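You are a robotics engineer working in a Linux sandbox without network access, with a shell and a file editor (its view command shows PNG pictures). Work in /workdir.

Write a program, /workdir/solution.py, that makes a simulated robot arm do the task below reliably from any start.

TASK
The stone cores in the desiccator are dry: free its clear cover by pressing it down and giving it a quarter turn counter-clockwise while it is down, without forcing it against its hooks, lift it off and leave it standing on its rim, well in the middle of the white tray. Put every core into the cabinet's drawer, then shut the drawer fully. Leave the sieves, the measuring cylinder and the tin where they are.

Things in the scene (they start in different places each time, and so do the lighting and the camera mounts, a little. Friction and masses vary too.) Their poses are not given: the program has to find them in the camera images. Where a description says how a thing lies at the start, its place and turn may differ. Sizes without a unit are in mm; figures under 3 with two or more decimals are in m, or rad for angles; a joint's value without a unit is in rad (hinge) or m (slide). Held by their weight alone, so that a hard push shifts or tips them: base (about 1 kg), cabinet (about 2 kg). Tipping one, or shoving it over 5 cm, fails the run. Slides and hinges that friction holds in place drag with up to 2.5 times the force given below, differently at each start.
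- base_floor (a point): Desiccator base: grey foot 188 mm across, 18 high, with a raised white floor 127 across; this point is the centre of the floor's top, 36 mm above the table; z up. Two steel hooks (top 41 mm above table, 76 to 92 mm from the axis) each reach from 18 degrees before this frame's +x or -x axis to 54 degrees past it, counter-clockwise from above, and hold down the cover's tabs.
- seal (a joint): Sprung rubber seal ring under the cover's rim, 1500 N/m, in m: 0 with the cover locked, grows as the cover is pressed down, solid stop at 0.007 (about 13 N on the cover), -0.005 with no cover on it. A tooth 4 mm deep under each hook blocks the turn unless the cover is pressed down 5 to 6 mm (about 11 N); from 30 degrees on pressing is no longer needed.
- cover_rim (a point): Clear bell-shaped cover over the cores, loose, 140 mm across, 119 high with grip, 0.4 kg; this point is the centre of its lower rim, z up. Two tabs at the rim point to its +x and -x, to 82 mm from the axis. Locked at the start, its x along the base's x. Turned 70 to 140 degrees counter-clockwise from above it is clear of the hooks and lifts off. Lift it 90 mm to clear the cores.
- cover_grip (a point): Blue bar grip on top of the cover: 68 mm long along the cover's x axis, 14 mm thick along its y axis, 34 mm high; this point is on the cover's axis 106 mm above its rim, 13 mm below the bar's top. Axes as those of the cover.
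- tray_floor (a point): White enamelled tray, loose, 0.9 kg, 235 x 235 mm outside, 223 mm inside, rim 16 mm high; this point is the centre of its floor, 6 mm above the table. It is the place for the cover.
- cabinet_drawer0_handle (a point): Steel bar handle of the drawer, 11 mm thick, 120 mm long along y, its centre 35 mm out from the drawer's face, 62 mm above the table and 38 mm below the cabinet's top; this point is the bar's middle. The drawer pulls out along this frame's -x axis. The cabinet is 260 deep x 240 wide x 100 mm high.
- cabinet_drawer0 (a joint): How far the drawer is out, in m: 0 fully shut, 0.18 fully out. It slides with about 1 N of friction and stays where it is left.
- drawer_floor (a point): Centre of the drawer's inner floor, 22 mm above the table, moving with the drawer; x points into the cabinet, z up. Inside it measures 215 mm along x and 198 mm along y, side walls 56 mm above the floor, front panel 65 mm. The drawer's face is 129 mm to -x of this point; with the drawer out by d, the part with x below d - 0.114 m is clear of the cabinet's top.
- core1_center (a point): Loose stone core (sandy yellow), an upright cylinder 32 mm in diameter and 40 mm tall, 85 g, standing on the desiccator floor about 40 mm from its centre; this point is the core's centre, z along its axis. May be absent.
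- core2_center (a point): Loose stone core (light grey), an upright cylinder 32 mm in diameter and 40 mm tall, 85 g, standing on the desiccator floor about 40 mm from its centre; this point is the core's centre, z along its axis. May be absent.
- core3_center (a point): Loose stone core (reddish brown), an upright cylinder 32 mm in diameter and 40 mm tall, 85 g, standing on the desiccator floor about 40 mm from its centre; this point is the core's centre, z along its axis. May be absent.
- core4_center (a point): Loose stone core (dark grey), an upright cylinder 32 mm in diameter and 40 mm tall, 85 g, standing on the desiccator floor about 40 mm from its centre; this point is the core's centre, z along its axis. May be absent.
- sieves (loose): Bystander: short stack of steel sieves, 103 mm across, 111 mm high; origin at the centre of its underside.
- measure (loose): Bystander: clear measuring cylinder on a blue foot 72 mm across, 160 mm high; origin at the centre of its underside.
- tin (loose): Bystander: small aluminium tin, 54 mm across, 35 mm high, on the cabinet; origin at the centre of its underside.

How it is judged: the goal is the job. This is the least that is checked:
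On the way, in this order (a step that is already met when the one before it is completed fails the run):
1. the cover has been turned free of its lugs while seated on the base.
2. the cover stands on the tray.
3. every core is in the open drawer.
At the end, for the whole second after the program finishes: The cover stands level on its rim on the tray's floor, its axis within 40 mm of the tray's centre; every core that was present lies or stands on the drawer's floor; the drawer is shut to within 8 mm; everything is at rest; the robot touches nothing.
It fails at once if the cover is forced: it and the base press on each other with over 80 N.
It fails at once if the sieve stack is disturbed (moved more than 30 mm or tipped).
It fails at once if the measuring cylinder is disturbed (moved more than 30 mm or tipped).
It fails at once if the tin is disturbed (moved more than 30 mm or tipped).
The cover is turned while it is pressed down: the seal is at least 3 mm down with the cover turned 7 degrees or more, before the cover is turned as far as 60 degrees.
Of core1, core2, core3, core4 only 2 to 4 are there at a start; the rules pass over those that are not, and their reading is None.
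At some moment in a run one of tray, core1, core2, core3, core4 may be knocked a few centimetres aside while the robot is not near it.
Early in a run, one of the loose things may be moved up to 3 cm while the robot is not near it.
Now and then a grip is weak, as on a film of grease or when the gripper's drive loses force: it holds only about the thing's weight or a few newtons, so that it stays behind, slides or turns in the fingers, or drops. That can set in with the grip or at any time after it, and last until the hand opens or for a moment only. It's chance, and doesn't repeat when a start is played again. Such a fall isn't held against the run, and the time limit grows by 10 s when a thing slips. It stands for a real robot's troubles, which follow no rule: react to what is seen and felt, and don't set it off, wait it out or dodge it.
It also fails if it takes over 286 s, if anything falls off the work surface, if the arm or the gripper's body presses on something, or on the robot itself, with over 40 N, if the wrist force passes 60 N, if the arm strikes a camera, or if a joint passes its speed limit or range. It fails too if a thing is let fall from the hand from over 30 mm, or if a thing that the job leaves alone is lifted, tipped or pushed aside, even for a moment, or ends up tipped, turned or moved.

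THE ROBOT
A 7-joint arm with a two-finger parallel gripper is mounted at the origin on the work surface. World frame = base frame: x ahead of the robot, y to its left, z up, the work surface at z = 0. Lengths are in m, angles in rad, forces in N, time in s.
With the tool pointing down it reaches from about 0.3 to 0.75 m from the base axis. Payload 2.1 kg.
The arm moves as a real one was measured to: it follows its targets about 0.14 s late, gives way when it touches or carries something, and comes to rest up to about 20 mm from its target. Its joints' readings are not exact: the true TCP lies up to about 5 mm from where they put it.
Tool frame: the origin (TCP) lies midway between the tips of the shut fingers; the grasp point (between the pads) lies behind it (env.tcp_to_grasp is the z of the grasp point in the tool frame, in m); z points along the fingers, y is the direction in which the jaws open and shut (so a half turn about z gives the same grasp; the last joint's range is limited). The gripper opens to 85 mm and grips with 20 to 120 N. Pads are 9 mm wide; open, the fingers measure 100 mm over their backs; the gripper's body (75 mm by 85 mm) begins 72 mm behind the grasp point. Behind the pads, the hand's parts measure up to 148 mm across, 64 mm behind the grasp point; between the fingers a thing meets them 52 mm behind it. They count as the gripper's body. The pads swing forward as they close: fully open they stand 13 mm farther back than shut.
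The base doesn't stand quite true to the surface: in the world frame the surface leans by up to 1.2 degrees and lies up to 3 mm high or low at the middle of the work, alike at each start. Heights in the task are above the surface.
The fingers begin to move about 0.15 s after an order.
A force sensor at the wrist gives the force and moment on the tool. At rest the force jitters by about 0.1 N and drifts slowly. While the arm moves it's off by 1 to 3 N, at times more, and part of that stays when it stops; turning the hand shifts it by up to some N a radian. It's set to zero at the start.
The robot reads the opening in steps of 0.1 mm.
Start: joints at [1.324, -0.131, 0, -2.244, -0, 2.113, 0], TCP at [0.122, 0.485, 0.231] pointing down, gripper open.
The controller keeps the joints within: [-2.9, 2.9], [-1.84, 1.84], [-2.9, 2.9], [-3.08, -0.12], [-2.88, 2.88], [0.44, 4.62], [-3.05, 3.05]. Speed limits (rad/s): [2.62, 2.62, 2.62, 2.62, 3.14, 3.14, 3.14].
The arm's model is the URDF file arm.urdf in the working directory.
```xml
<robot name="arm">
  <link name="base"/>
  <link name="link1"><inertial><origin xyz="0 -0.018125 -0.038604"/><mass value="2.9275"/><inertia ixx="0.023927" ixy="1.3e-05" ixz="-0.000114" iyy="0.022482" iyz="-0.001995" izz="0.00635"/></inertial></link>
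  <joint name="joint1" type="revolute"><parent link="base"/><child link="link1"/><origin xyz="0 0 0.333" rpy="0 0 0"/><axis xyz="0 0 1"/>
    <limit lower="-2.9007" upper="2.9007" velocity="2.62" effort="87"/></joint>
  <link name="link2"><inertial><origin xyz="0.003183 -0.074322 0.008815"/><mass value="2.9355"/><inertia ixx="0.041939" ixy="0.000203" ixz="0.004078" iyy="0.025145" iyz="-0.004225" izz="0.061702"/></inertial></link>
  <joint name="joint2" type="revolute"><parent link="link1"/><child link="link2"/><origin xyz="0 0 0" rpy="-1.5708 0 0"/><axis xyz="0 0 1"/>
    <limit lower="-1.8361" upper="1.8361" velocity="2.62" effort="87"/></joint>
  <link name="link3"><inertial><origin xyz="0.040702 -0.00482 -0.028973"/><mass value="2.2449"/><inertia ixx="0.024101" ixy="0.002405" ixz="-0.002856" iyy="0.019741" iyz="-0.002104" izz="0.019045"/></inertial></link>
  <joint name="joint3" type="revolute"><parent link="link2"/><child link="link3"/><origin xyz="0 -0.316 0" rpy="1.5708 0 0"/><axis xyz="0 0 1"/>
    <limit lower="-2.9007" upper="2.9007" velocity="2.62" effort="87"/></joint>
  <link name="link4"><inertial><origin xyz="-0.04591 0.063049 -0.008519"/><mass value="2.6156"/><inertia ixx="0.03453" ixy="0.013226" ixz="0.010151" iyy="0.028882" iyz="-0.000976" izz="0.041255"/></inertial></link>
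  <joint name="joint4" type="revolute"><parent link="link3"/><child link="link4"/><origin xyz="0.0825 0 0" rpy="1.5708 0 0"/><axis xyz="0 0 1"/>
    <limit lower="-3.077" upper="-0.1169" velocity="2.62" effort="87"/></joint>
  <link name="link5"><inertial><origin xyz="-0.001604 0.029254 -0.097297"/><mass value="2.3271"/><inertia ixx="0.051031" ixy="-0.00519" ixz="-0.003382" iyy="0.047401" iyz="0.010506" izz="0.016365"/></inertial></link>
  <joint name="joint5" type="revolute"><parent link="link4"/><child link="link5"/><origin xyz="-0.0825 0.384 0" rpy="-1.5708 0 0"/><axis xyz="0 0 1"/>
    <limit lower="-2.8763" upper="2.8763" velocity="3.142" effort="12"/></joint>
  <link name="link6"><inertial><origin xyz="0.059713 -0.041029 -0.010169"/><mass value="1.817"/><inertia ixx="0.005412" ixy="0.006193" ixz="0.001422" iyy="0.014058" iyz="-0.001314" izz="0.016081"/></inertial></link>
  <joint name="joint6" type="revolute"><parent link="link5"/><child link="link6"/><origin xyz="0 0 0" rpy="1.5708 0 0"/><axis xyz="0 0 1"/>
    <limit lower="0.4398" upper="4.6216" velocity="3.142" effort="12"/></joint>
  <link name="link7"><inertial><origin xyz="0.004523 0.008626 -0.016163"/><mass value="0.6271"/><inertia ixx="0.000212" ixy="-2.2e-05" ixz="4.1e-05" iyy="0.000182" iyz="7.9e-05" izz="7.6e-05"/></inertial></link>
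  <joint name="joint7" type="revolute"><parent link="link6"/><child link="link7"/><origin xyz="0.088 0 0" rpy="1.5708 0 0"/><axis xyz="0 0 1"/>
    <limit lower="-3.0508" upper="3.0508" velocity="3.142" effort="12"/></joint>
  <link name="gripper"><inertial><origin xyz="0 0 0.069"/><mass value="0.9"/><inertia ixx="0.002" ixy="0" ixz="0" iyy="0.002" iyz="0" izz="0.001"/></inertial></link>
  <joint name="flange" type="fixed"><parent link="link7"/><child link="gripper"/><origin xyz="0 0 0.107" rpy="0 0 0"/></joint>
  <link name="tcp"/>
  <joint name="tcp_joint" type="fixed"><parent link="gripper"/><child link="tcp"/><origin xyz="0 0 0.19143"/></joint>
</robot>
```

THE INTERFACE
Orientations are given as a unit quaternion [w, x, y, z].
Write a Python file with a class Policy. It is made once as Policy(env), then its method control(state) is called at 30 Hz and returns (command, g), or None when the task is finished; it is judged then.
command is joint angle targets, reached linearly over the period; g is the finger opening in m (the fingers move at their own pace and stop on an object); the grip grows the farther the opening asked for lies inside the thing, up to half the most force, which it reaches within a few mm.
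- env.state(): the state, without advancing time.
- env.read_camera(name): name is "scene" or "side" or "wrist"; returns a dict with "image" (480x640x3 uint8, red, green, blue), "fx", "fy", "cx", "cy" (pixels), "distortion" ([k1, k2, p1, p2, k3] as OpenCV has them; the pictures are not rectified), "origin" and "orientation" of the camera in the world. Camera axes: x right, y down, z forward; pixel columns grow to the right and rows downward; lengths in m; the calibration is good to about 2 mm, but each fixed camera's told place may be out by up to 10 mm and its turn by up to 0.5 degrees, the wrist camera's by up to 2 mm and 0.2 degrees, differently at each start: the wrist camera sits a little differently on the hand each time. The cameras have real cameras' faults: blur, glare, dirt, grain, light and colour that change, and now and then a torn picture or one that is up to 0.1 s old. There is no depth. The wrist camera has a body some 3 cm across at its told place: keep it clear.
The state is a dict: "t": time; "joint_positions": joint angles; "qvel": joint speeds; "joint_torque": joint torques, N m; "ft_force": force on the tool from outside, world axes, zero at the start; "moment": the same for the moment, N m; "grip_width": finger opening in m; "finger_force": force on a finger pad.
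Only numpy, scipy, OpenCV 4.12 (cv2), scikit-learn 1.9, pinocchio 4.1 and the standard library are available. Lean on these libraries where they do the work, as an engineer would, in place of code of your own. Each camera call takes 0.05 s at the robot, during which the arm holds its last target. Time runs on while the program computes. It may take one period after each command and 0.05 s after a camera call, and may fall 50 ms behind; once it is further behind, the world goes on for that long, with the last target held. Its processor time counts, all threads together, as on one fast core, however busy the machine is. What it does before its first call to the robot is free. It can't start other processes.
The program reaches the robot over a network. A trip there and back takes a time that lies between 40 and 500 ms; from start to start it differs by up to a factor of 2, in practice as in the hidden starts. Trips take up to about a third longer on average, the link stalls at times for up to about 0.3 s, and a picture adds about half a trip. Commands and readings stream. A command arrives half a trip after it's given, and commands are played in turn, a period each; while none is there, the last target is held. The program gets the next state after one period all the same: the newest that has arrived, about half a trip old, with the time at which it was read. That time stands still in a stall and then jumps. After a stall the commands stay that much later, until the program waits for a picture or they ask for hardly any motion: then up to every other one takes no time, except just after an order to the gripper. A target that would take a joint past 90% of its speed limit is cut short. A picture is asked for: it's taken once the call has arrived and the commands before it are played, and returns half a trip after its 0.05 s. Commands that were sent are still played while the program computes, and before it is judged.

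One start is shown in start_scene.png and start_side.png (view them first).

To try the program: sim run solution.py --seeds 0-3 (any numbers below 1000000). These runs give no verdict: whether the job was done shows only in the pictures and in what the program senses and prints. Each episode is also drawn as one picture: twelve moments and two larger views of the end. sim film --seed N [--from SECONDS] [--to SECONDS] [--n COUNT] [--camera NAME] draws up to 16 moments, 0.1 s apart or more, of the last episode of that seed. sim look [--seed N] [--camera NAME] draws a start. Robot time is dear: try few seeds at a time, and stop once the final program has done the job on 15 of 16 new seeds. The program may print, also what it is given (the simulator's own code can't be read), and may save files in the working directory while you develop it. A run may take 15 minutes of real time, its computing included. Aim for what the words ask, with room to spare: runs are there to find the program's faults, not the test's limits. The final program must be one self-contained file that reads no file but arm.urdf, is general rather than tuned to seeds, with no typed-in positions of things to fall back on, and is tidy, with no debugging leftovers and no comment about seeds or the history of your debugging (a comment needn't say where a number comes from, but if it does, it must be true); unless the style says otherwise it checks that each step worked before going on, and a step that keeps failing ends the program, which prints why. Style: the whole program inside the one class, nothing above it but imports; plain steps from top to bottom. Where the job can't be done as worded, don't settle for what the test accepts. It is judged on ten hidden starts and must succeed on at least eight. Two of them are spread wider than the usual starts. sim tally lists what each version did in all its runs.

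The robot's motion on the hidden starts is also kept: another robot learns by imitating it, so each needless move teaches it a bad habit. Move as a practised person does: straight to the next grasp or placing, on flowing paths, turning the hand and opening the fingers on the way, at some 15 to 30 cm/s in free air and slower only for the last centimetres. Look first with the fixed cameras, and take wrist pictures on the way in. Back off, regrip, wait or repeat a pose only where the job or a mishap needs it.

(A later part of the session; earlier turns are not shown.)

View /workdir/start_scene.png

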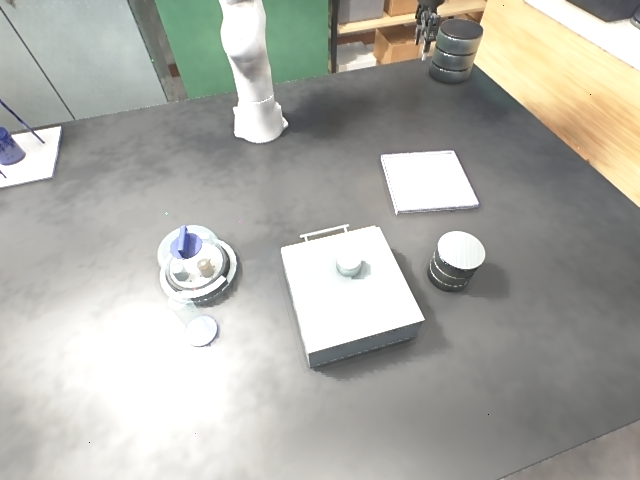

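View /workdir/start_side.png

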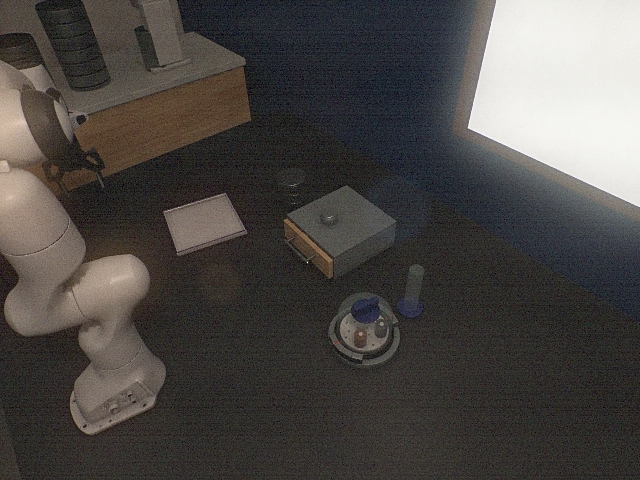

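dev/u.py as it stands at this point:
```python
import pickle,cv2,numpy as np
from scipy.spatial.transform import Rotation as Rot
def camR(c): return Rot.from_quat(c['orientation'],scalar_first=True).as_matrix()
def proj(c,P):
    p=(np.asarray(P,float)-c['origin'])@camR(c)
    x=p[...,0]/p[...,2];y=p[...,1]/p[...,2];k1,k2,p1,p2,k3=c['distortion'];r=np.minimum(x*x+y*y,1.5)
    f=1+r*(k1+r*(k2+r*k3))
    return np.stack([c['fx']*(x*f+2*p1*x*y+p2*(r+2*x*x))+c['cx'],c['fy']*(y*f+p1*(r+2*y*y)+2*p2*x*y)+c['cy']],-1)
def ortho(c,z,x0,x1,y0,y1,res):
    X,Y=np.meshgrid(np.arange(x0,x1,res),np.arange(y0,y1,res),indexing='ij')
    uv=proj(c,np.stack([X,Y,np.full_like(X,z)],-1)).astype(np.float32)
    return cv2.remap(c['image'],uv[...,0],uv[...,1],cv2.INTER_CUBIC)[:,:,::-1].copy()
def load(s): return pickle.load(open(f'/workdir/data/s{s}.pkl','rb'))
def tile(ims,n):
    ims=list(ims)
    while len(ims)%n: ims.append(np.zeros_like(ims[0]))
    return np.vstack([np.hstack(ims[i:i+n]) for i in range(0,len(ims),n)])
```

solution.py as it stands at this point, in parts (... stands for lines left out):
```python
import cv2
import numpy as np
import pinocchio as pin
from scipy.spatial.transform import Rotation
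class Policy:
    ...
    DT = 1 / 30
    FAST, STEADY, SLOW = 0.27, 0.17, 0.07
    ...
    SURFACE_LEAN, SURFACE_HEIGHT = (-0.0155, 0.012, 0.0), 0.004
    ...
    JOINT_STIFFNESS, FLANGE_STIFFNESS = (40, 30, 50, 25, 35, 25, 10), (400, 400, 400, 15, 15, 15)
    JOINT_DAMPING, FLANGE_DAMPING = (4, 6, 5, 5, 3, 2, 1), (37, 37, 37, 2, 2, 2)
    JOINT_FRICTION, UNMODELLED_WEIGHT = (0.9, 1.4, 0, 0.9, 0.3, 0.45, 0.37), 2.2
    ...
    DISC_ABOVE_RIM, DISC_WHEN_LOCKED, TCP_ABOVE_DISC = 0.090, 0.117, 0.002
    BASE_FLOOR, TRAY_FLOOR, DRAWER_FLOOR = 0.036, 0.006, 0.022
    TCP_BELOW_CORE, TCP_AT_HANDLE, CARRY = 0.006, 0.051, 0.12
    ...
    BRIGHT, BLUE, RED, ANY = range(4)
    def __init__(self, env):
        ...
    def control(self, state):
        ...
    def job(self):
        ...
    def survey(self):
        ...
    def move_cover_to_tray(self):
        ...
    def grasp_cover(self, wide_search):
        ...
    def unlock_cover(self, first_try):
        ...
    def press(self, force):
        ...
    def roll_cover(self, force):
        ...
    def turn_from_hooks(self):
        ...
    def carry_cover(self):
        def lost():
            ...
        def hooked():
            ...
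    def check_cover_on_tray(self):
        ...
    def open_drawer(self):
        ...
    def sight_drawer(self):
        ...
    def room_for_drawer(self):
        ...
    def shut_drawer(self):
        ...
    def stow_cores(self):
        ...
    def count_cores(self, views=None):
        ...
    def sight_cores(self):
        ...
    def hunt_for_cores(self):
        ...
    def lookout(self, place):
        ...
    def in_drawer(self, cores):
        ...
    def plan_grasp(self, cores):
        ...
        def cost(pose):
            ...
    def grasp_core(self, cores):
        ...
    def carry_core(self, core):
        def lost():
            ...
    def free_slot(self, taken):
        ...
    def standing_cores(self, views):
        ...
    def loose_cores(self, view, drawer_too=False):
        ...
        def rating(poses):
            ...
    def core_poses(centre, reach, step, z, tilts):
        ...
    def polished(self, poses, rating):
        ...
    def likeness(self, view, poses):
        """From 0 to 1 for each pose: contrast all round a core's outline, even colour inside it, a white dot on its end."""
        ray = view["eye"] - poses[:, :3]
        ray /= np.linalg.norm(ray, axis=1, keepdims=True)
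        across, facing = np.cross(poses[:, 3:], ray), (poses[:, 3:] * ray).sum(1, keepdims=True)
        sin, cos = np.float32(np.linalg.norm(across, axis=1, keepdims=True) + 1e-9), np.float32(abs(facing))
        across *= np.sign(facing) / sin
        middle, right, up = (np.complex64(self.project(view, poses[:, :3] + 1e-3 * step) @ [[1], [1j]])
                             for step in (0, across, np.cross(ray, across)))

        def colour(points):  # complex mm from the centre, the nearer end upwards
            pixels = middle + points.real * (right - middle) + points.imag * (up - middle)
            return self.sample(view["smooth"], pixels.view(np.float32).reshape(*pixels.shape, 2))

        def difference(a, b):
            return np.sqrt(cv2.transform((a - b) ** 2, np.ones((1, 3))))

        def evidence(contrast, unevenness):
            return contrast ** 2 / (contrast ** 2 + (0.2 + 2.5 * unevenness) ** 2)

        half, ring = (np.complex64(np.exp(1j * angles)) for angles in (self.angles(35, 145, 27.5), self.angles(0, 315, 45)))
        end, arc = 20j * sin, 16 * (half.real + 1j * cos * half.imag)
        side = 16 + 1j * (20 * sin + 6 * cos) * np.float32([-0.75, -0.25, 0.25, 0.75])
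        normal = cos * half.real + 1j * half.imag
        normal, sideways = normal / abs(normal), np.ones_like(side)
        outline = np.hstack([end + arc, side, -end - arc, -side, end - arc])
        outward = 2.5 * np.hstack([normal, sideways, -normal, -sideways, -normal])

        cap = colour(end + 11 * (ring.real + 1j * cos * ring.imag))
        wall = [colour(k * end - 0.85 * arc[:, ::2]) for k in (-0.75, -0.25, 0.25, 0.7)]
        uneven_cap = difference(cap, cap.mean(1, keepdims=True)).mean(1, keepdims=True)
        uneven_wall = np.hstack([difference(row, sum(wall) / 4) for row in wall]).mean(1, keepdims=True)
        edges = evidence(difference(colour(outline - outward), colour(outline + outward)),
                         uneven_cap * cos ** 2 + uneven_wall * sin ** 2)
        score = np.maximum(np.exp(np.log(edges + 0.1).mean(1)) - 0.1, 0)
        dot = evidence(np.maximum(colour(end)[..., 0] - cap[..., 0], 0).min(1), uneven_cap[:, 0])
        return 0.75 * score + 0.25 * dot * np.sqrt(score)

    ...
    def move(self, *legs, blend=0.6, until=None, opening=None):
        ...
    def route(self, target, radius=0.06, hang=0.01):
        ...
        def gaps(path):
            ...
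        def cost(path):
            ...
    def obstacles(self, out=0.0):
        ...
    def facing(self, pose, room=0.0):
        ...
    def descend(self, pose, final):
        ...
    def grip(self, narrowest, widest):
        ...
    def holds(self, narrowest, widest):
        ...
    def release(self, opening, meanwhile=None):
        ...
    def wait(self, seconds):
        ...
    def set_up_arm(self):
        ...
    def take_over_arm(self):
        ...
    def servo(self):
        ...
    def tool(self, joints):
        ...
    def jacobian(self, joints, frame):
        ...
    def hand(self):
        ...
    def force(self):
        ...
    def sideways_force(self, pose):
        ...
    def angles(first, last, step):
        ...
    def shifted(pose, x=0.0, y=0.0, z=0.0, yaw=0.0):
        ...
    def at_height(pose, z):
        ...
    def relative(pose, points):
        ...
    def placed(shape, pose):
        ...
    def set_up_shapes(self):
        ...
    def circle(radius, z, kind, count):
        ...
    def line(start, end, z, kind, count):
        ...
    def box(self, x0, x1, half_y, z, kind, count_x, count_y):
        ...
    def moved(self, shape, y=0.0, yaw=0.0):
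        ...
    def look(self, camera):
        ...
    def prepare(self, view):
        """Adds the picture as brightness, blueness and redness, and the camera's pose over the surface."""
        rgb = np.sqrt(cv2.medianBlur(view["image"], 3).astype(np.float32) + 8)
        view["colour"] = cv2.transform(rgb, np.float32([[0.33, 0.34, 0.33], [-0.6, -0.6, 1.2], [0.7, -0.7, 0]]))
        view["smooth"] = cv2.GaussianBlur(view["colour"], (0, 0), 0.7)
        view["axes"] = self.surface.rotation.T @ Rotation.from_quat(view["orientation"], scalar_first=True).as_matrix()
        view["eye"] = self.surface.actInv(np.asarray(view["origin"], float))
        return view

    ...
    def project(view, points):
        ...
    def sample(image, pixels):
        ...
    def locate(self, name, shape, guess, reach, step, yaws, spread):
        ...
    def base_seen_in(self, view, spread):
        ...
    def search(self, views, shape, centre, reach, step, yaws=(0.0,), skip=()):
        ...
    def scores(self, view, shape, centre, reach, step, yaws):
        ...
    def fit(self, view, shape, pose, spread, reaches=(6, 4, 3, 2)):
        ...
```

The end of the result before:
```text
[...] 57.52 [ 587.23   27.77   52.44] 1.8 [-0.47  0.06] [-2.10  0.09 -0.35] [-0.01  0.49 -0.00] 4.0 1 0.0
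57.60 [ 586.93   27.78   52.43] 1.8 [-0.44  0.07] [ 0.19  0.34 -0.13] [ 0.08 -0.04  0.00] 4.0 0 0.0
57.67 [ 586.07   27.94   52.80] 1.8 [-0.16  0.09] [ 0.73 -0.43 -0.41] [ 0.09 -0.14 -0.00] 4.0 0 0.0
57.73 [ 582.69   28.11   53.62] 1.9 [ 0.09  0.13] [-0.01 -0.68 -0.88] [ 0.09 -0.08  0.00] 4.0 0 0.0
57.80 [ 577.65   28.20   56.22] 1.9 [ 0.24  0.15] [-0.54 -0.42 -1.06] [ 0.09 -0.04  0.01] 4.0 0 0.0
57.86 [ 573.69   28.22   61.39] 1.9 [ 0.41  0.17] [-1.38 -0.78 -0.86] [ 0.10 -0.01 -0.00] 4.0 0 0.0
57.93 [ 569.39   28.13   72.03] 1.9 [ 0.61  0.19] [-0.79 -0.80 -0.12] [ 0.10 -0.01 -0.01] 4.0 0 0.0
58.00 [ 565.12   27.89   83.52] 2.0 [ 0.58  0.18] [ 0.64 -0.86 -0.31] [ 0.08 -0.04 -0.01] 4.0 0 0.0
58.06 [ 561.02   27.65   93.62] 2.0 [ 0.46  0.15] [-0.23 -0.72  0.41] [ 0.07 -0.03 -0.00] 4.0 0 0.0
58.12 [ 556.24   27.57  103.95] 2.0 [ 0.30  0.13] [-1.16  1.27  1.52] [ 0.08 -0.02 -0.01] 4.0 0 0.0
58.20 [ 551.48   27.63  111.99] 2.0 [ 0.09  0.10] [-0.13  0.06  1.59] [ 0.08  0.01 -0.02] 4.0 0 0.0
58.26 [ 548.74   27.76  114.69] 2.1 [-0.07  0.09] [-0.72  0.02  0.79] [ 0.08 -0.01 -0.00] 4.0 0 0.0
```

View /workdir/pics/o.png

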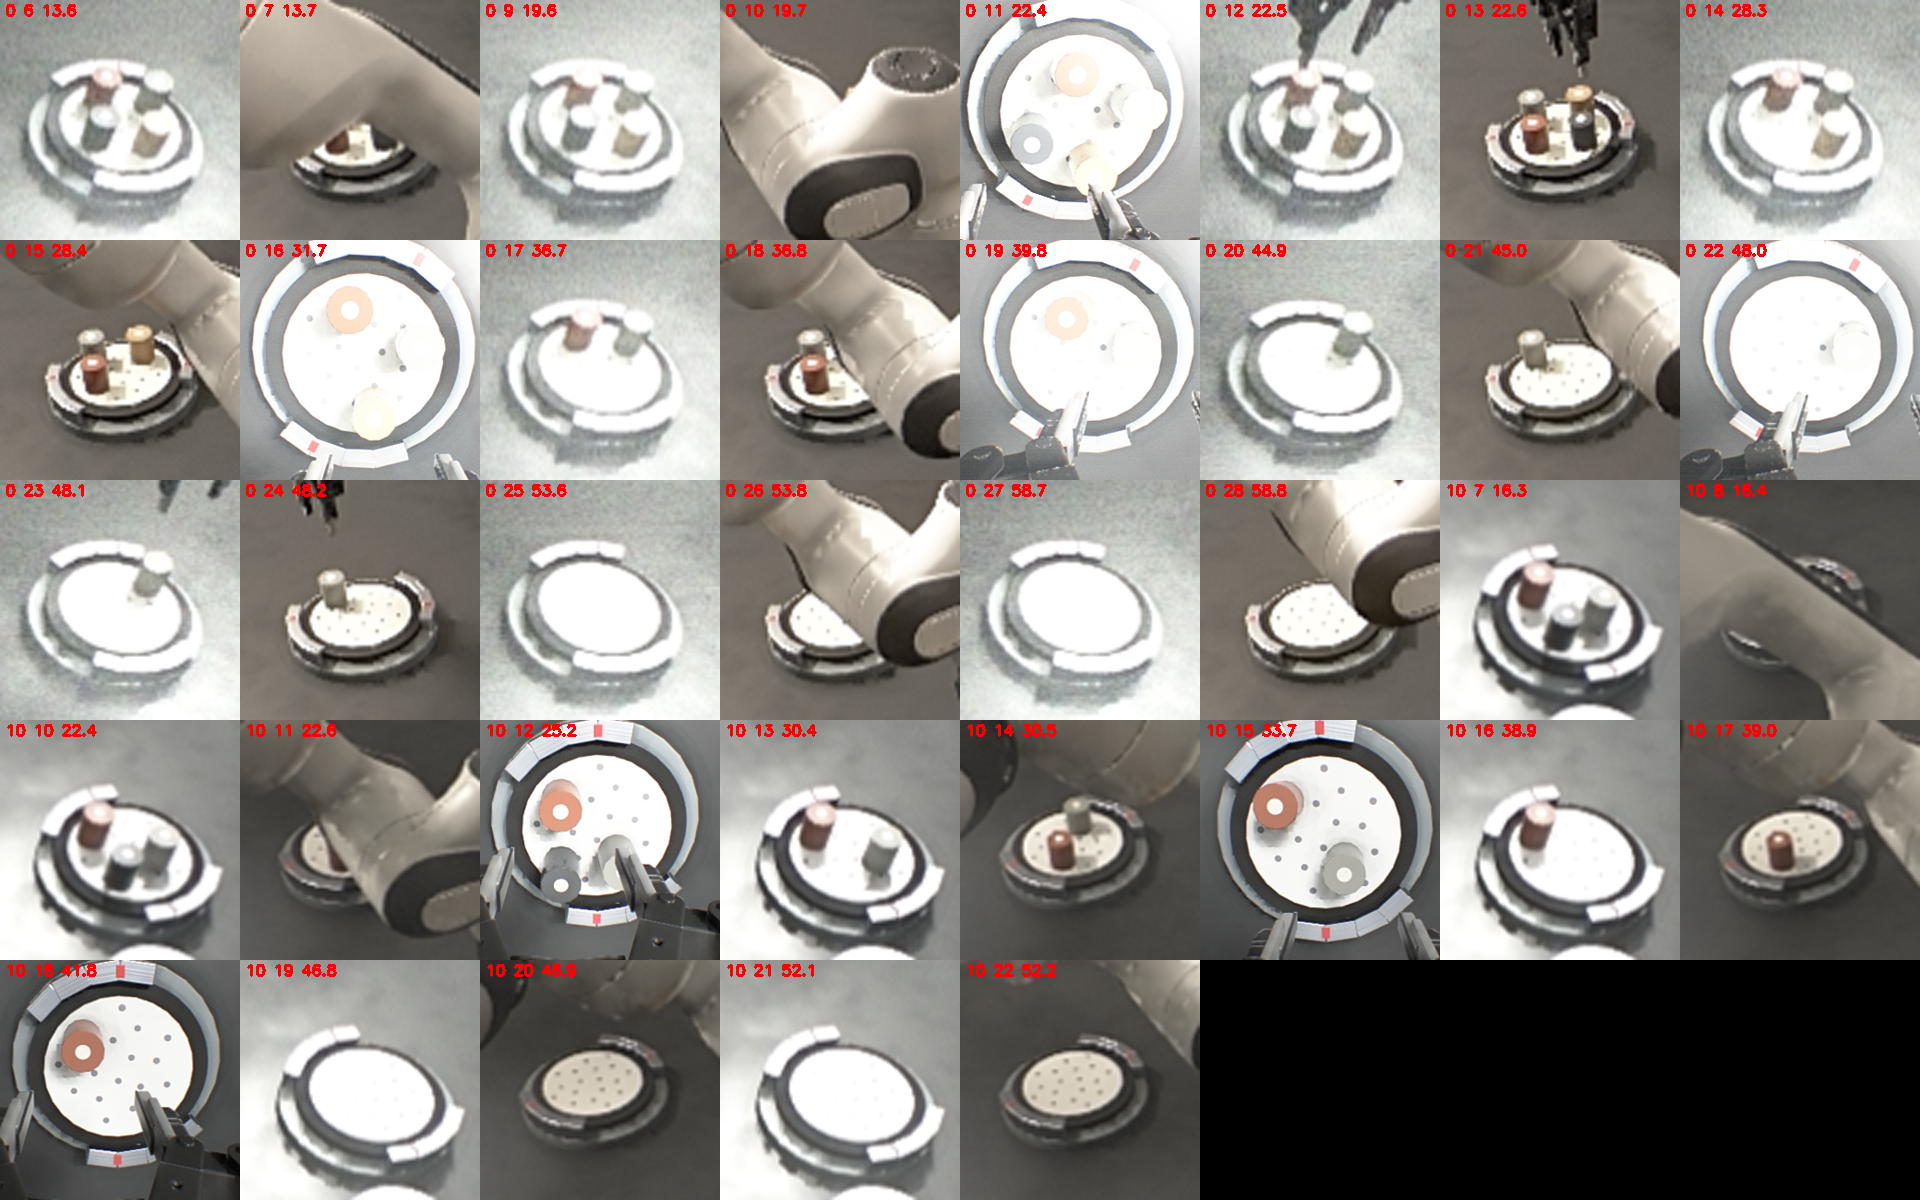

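```bash
cd /workdir && mkdir -p data/r1 && cp data/run_{0,7,10,14}.pkl data/r1/ && cat > dev/ch.py <<'E'
from u import *
import sys,time,re; sys.path.insert(0,'.')
src=open('solution.py').read()
def mk(subs):
    s=src
    for a,b in subs: assert a in s,a; s=s.replace(a,b)
    d={};exec(s,d);return d['Policy'](None)
# truth (mm from base) and the time after which each is gone
T={0:[((16,-36),25),((37,12),34),((-36,-9),42),((-15,42),51)],10:[((32,-29),27),((20,19),36),((-28,-30),44)],
   14:[((34,4),27),((5,-44),35),((-7,43),43),((-38,-2),51)],7:[((37,20),27),((20,-36),36),((-22,35),27),((-35,-22),51)]}
P=mk([]);data=[]
for s in T:
    log,pics=pickle.load(open(f'data/r1/run_{s}.pkl','rb'))
    for i,c in enumerate(pics[:-1]):
        t=c['st']['t']
        if t<13 or (c['name']=='wrist' and np.linalg.norm((c['goal']-c['ctx']['base'])[:2])>.1) or (s==7 and 27<t<44): continue
        v=P.prepare(dict(c));P.base=b=c['ctx']['base'];q=P.search([v],P.base_shape,b,.02,.002)[1]
        v['eye']=v['eye']+(b-P.base_seen_in(v,[.01,.01]))[:3]
        data.append((s,i,v,b,[np.array(p)*1e-3 for p,g in T[s] if t<g],q))
def ev(subs,verbose=False):
    P=mk(subs);R={}
    for s,i,v,b,tr,q in data:
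        v2=P.prepare(dict(v));v2['eye']=v['eye']
        H=P.core_poses(b,.051,.0015,b[2]+.056,[(0,1)]);sc=P.likeness(v2,H)
        D=np.array([np.linalg.norm(H[:,:2]-b[:2]-p,axis=1) for p in tr]).reshape(len(tr),len(H))
        t=[sc[d<.007].max() for d in D];far=(D>.029).all(0);f=sc[far].max()
        r=R.setdefault(v['name'],([],[]));r[0].extend(t if q>.25 else []);r[1].append(f)
        if verbose: print(s,i,v['name'],'%.2f'%q,[int(100*x) for x in t],int(100*f))
    F=max(max(R[k][1]) for k in R)
    print(subs,'\n   ',' | '.join('%s true %s false %s miss %d/%d'%(k,(100*np.percentile(t,[0,10,25,50])).astype(int),(100*np.percentile(f,[50,90,100])).astype(int),(np.array(t)<1.15*F).sum(),len(t)) for k,(t,f) in R.items()))
ev([],True)
for sub in ([('2.5 * unevenness','1.5 * unevenness')],[('2.5 * unevenness','1.0 * unevenness')],[('(0.2 + 2.5','(0.4 + 1.5')],[('(0.2 + 2.5','(0.1 + 1.5')],[('outward = 2.5','outward = 3.5')],[('(0, 0), 0.7)','(0, 0), 0.3)')],[('cv2.medianBlur(view["image"], 3)','view["image"]')],
  [('0.75 * score + 0.25','0.9 * score + 0.1')],[('end + 11 *','end + 10 *')],[('0.85 * arc','0.7 * arc')],[('uneven_cap * cos ** 2 + uneven_wall * sin ** 2','np.minimum(uneven_cap,uneven_cap * cos ** 2 + uneven_wall * sin ** 2)')],[('(-0.75, -0.25, 0.25, 0.7)','(-0.7, -0.3, 0.1, 0.5)')],[('edges + 0.1).mean(1)) - 0.1','edges + 0.03).mean(1)) - 0.03')]): ev(sub)
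E
python dev/ch.py
```

```text
0 6 scene 0.34 [64, 41, 23, 37] 15
0 7 side 0.28 [16, 3, 10, 6] 30
0 9 scene 0.35 [43, 37, 16, 26] 18
0 10 side 0.10 [3, 8, 5, 9] 7
0 11 wrist 0.67 [63, 31, 33, 29] 23
0 12 scene 0.35 [63, 41, 23, 29] 18
0 13 side 0.38 [74, 38, 71, 37] 33
0 14 scene 0.37 [38, 38, 33] 14
0 15 side 0.43 [77, 72, 38] 26
0 16 wrist 0.74 [45, 91, 25] 21
0 17 scene 0.37 [30, 47] 15
0 18 side 0.34 [70, 40] 17
0 19 wrist 0.80 [56, 18] 17
0 20 scene 0.51 [54] 19
0 21 side 0.60 [70] 14
0 22 wrist 0.81 [30] 14
0 23 scene 0.48 [54] 16
0 24 side 0.61 [69] 15
0 25 scene 0.53 [] 13
0 26 side 0.38 [] 18
0 27 scene 0.49 [] 13
0 28 side 0.55 [] 15
10 7 scene 0.51 [40, 35, 63] 26
10 8 side 0.12 [6, 8, 2] 8
10 10 scene 0.51 [39, 34, 62] 26
10 11 side 0.23 [3, 4, 12] 24
10 12 wrist 0.76 [73, 10, 96] 17
10 13 scene 0.59 [45, 63] 25
10 14 side 0.49 [73, 67] 33
10 15 wrist 0.84 [87, 97] 31
10 16 scene 0.64 [60] 24
10 17 side 0.55 [68] 32
10 18 wrist 0.80 [97] 19
10 19 scene 0.74 [] 14
10 20 side 0.65 [] 14
10 21 scene 0.74 [] 14
10 22 side 0.65 [] 15
14 7 scene 0.43 [84, 63, 74, 73] 28
14 8 side 0.62 [85, 87, 81, 75] 30
14 10 scene 0.46 [84, 64, 68, 66] 28
14 11 side 0.62 [85, 88, 81, 76] 30
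14 12 wrist 0.61 [68, 79, 80, 55] 35
14 13 scene 0.49 [74, 62, 72] 24
14 14 side 0.67 [90, 80, 87] 26
14 15 wrist 0.68 [71, 87, 75] 31
14 16 scene 0.56 [68, 67] 17
14 17 side 0.72 [81, 87] 20
14 18 wrist 0.65 [74, 80] 20
14 19 scene 0.63 [71] 19
14 20 side 0.76 [90] 31
14 21 wrist 0.66 [80] 27
14 22 scene 0.69 [] 13
14 23 side 0.79 [] 18
14 24 scene 0.66 [] 17
14 25 side 0.79 [] 17
7 6 scene 0.63 [80, 81, 82, 59] 32
7 7 side 0.58 [36, 51, 61, 37] 32
7 9 scene 0.63 [80, 80, 82, 58] 30
7 10 side 0.59 [38, 51, 62, 36] 30
7 11 wrist 0.74 [82, 82, 79, 90] 45
7 22 scene 0.75 [61] 19
7 23 side 0.72 [38] 17
7 24 wrist 0.77 [87] 20
7 25 scene 0.83 [] 18
7 26 side 0.73 [] 12
7 27 scene 0.83 [] 19
7 28 side 0.72 [] 12
[] 
    scene true [16 30 39 61] false [18 28 32] miss 20/51 | side true [ 3 36 38 70] false [18 32 33] miss 15/41 | wrist true [10 29 50 75] false [21 34 45] miss 8/31
[('2.5 * unevenness', '1.5 * unevenness')] 
    scene true [22 40 47 73] false [22 38 39] miss 19/51 | side true [ 5 43 53 81] false [23 39 45] miss 12/41 | wrist true [18 31 56 84] false [25 41 49] miss 8/31
[('2.5 * unevenness', '1.0 * unevenness')] 
    scene true [26 45 55 80] false [24 46 48] miss 17/51 | side true [ 6 49 63 85] false [29 45 54] miss 9/41 | wrist true [18 32 59 88] false [30 48 51] miss 8/31
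[('(0.2 + 2.5', '(0.4 + 1.5')] 
    scene true [19 34 41 64] false [18 34 35] miss 18/51 | side true [ 3 39 47 72] false [20 34 41] miss 12/41 | wrist true [12 20 40 74] false [22 36 42] miss 9/31
[('(0.2 + 2.5', '(0.1 + 1.5')] 
    scene true [24 44 51 78] false [25 40 43] miss 20/51 | side true [ 6 46 56 84] false [25 42 48] miss 13/41 | wrist true [20 38 69 89] false [27 45 53] miss 7/31
[('outward = 2.5', 'outward = 3.5')] 
    scene true [21 37 45 68] false [22 35 37] miss 20/51 | side true [ 4 39 46 75] false [22 39 40] miss 15/41 | wrist true [14 31 52 81] false [27 45 51] miss 9/31
[('(0, 0), 0.7)', '(0, 0), 0.3)')] 
    scene true [16 33 48 64] false [18 28 30] miss 15/51 | side true [ 3 39 46 77] false [18 32 34] miss 13/41 | wrist true [10 30 50 76] false [19 34 45] miss 8/31
[('cv2.medianBlur(view["image"], 3)', 'view["image"]')] 
    scene true [18 36 47 65] false [19 28 30] miss 17/51 | side true [ 3 37 42 76] false [23 33 36] miss 13/41 | wrist true [10 31 49 76] false [22 35 45] miss 8/31
[('0.75 * score + 0.25', '0.9 * score + 0.1')] 
    scene true [20 36 45 63] false [22 34 38] miss 24/51 | side true [ 3 35 43 71] false [22 38 40] miss 15/41 | wrist true [12 35 53 76] false [26 41 54] miss 11/31
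[('end + 11 *', 'end + 10 *')] 
    scene true [16 31 41 61] false [20 29 31] miss 20/51 | side true [ 3 37 39 70] false [19 35 35] miss 13/41 | wrist true [10 29 49 77] false [24 38 43] miss 8/31
[('0.85 * arc', '0.7 * arc')] 
    scene true [15 25 31 50] false [19 25 26] miss 28/51 | side true [ 3 30 36 65] false [20 32 38] miss 17/41 | wrist true [ 9 29 51 75] false [21 34 47] miss 8/31
[('uneven_cap * cos ** 2 + uneven_wall * sin ** 2', 'np.minimum(uneven_cap,uneven_cap * cos ** 2 + uneven_wall * sin ** 2)')] 
    scene true [33 42 56 67] false [19 41 45] miss 29/51 | side true [ 3 41 61 77] false [21 37 61] miss 13/41 | wrist true [10 30 51 76] false [22 37 48] miss 12/31
[('(-0.75, -0.25, 0.25, 0.7)', '(-0.7, -0.3, 0.1, 0.5)')] 
    scene true [20 37 46 66] false [19 34 34] miss 18/51 | side true [ 3 37 42 73] false [18 32 35] miss 13/41 | wrist true [10 30 50 75] false [21 35 45] miss 8/31
[('edges + 0.1).mean(1)) - 0.1', 'edges + 0.03).mean(1)) - 0.03')] 
    scene true [13 28 37 59] false [14 24 29] miss 20/51 | side true [ 2 33 37 67] false [14 28 31] miss 13/41 | wrist true [ 9 25 48 74] false [16 31 41] miss 8/31
```

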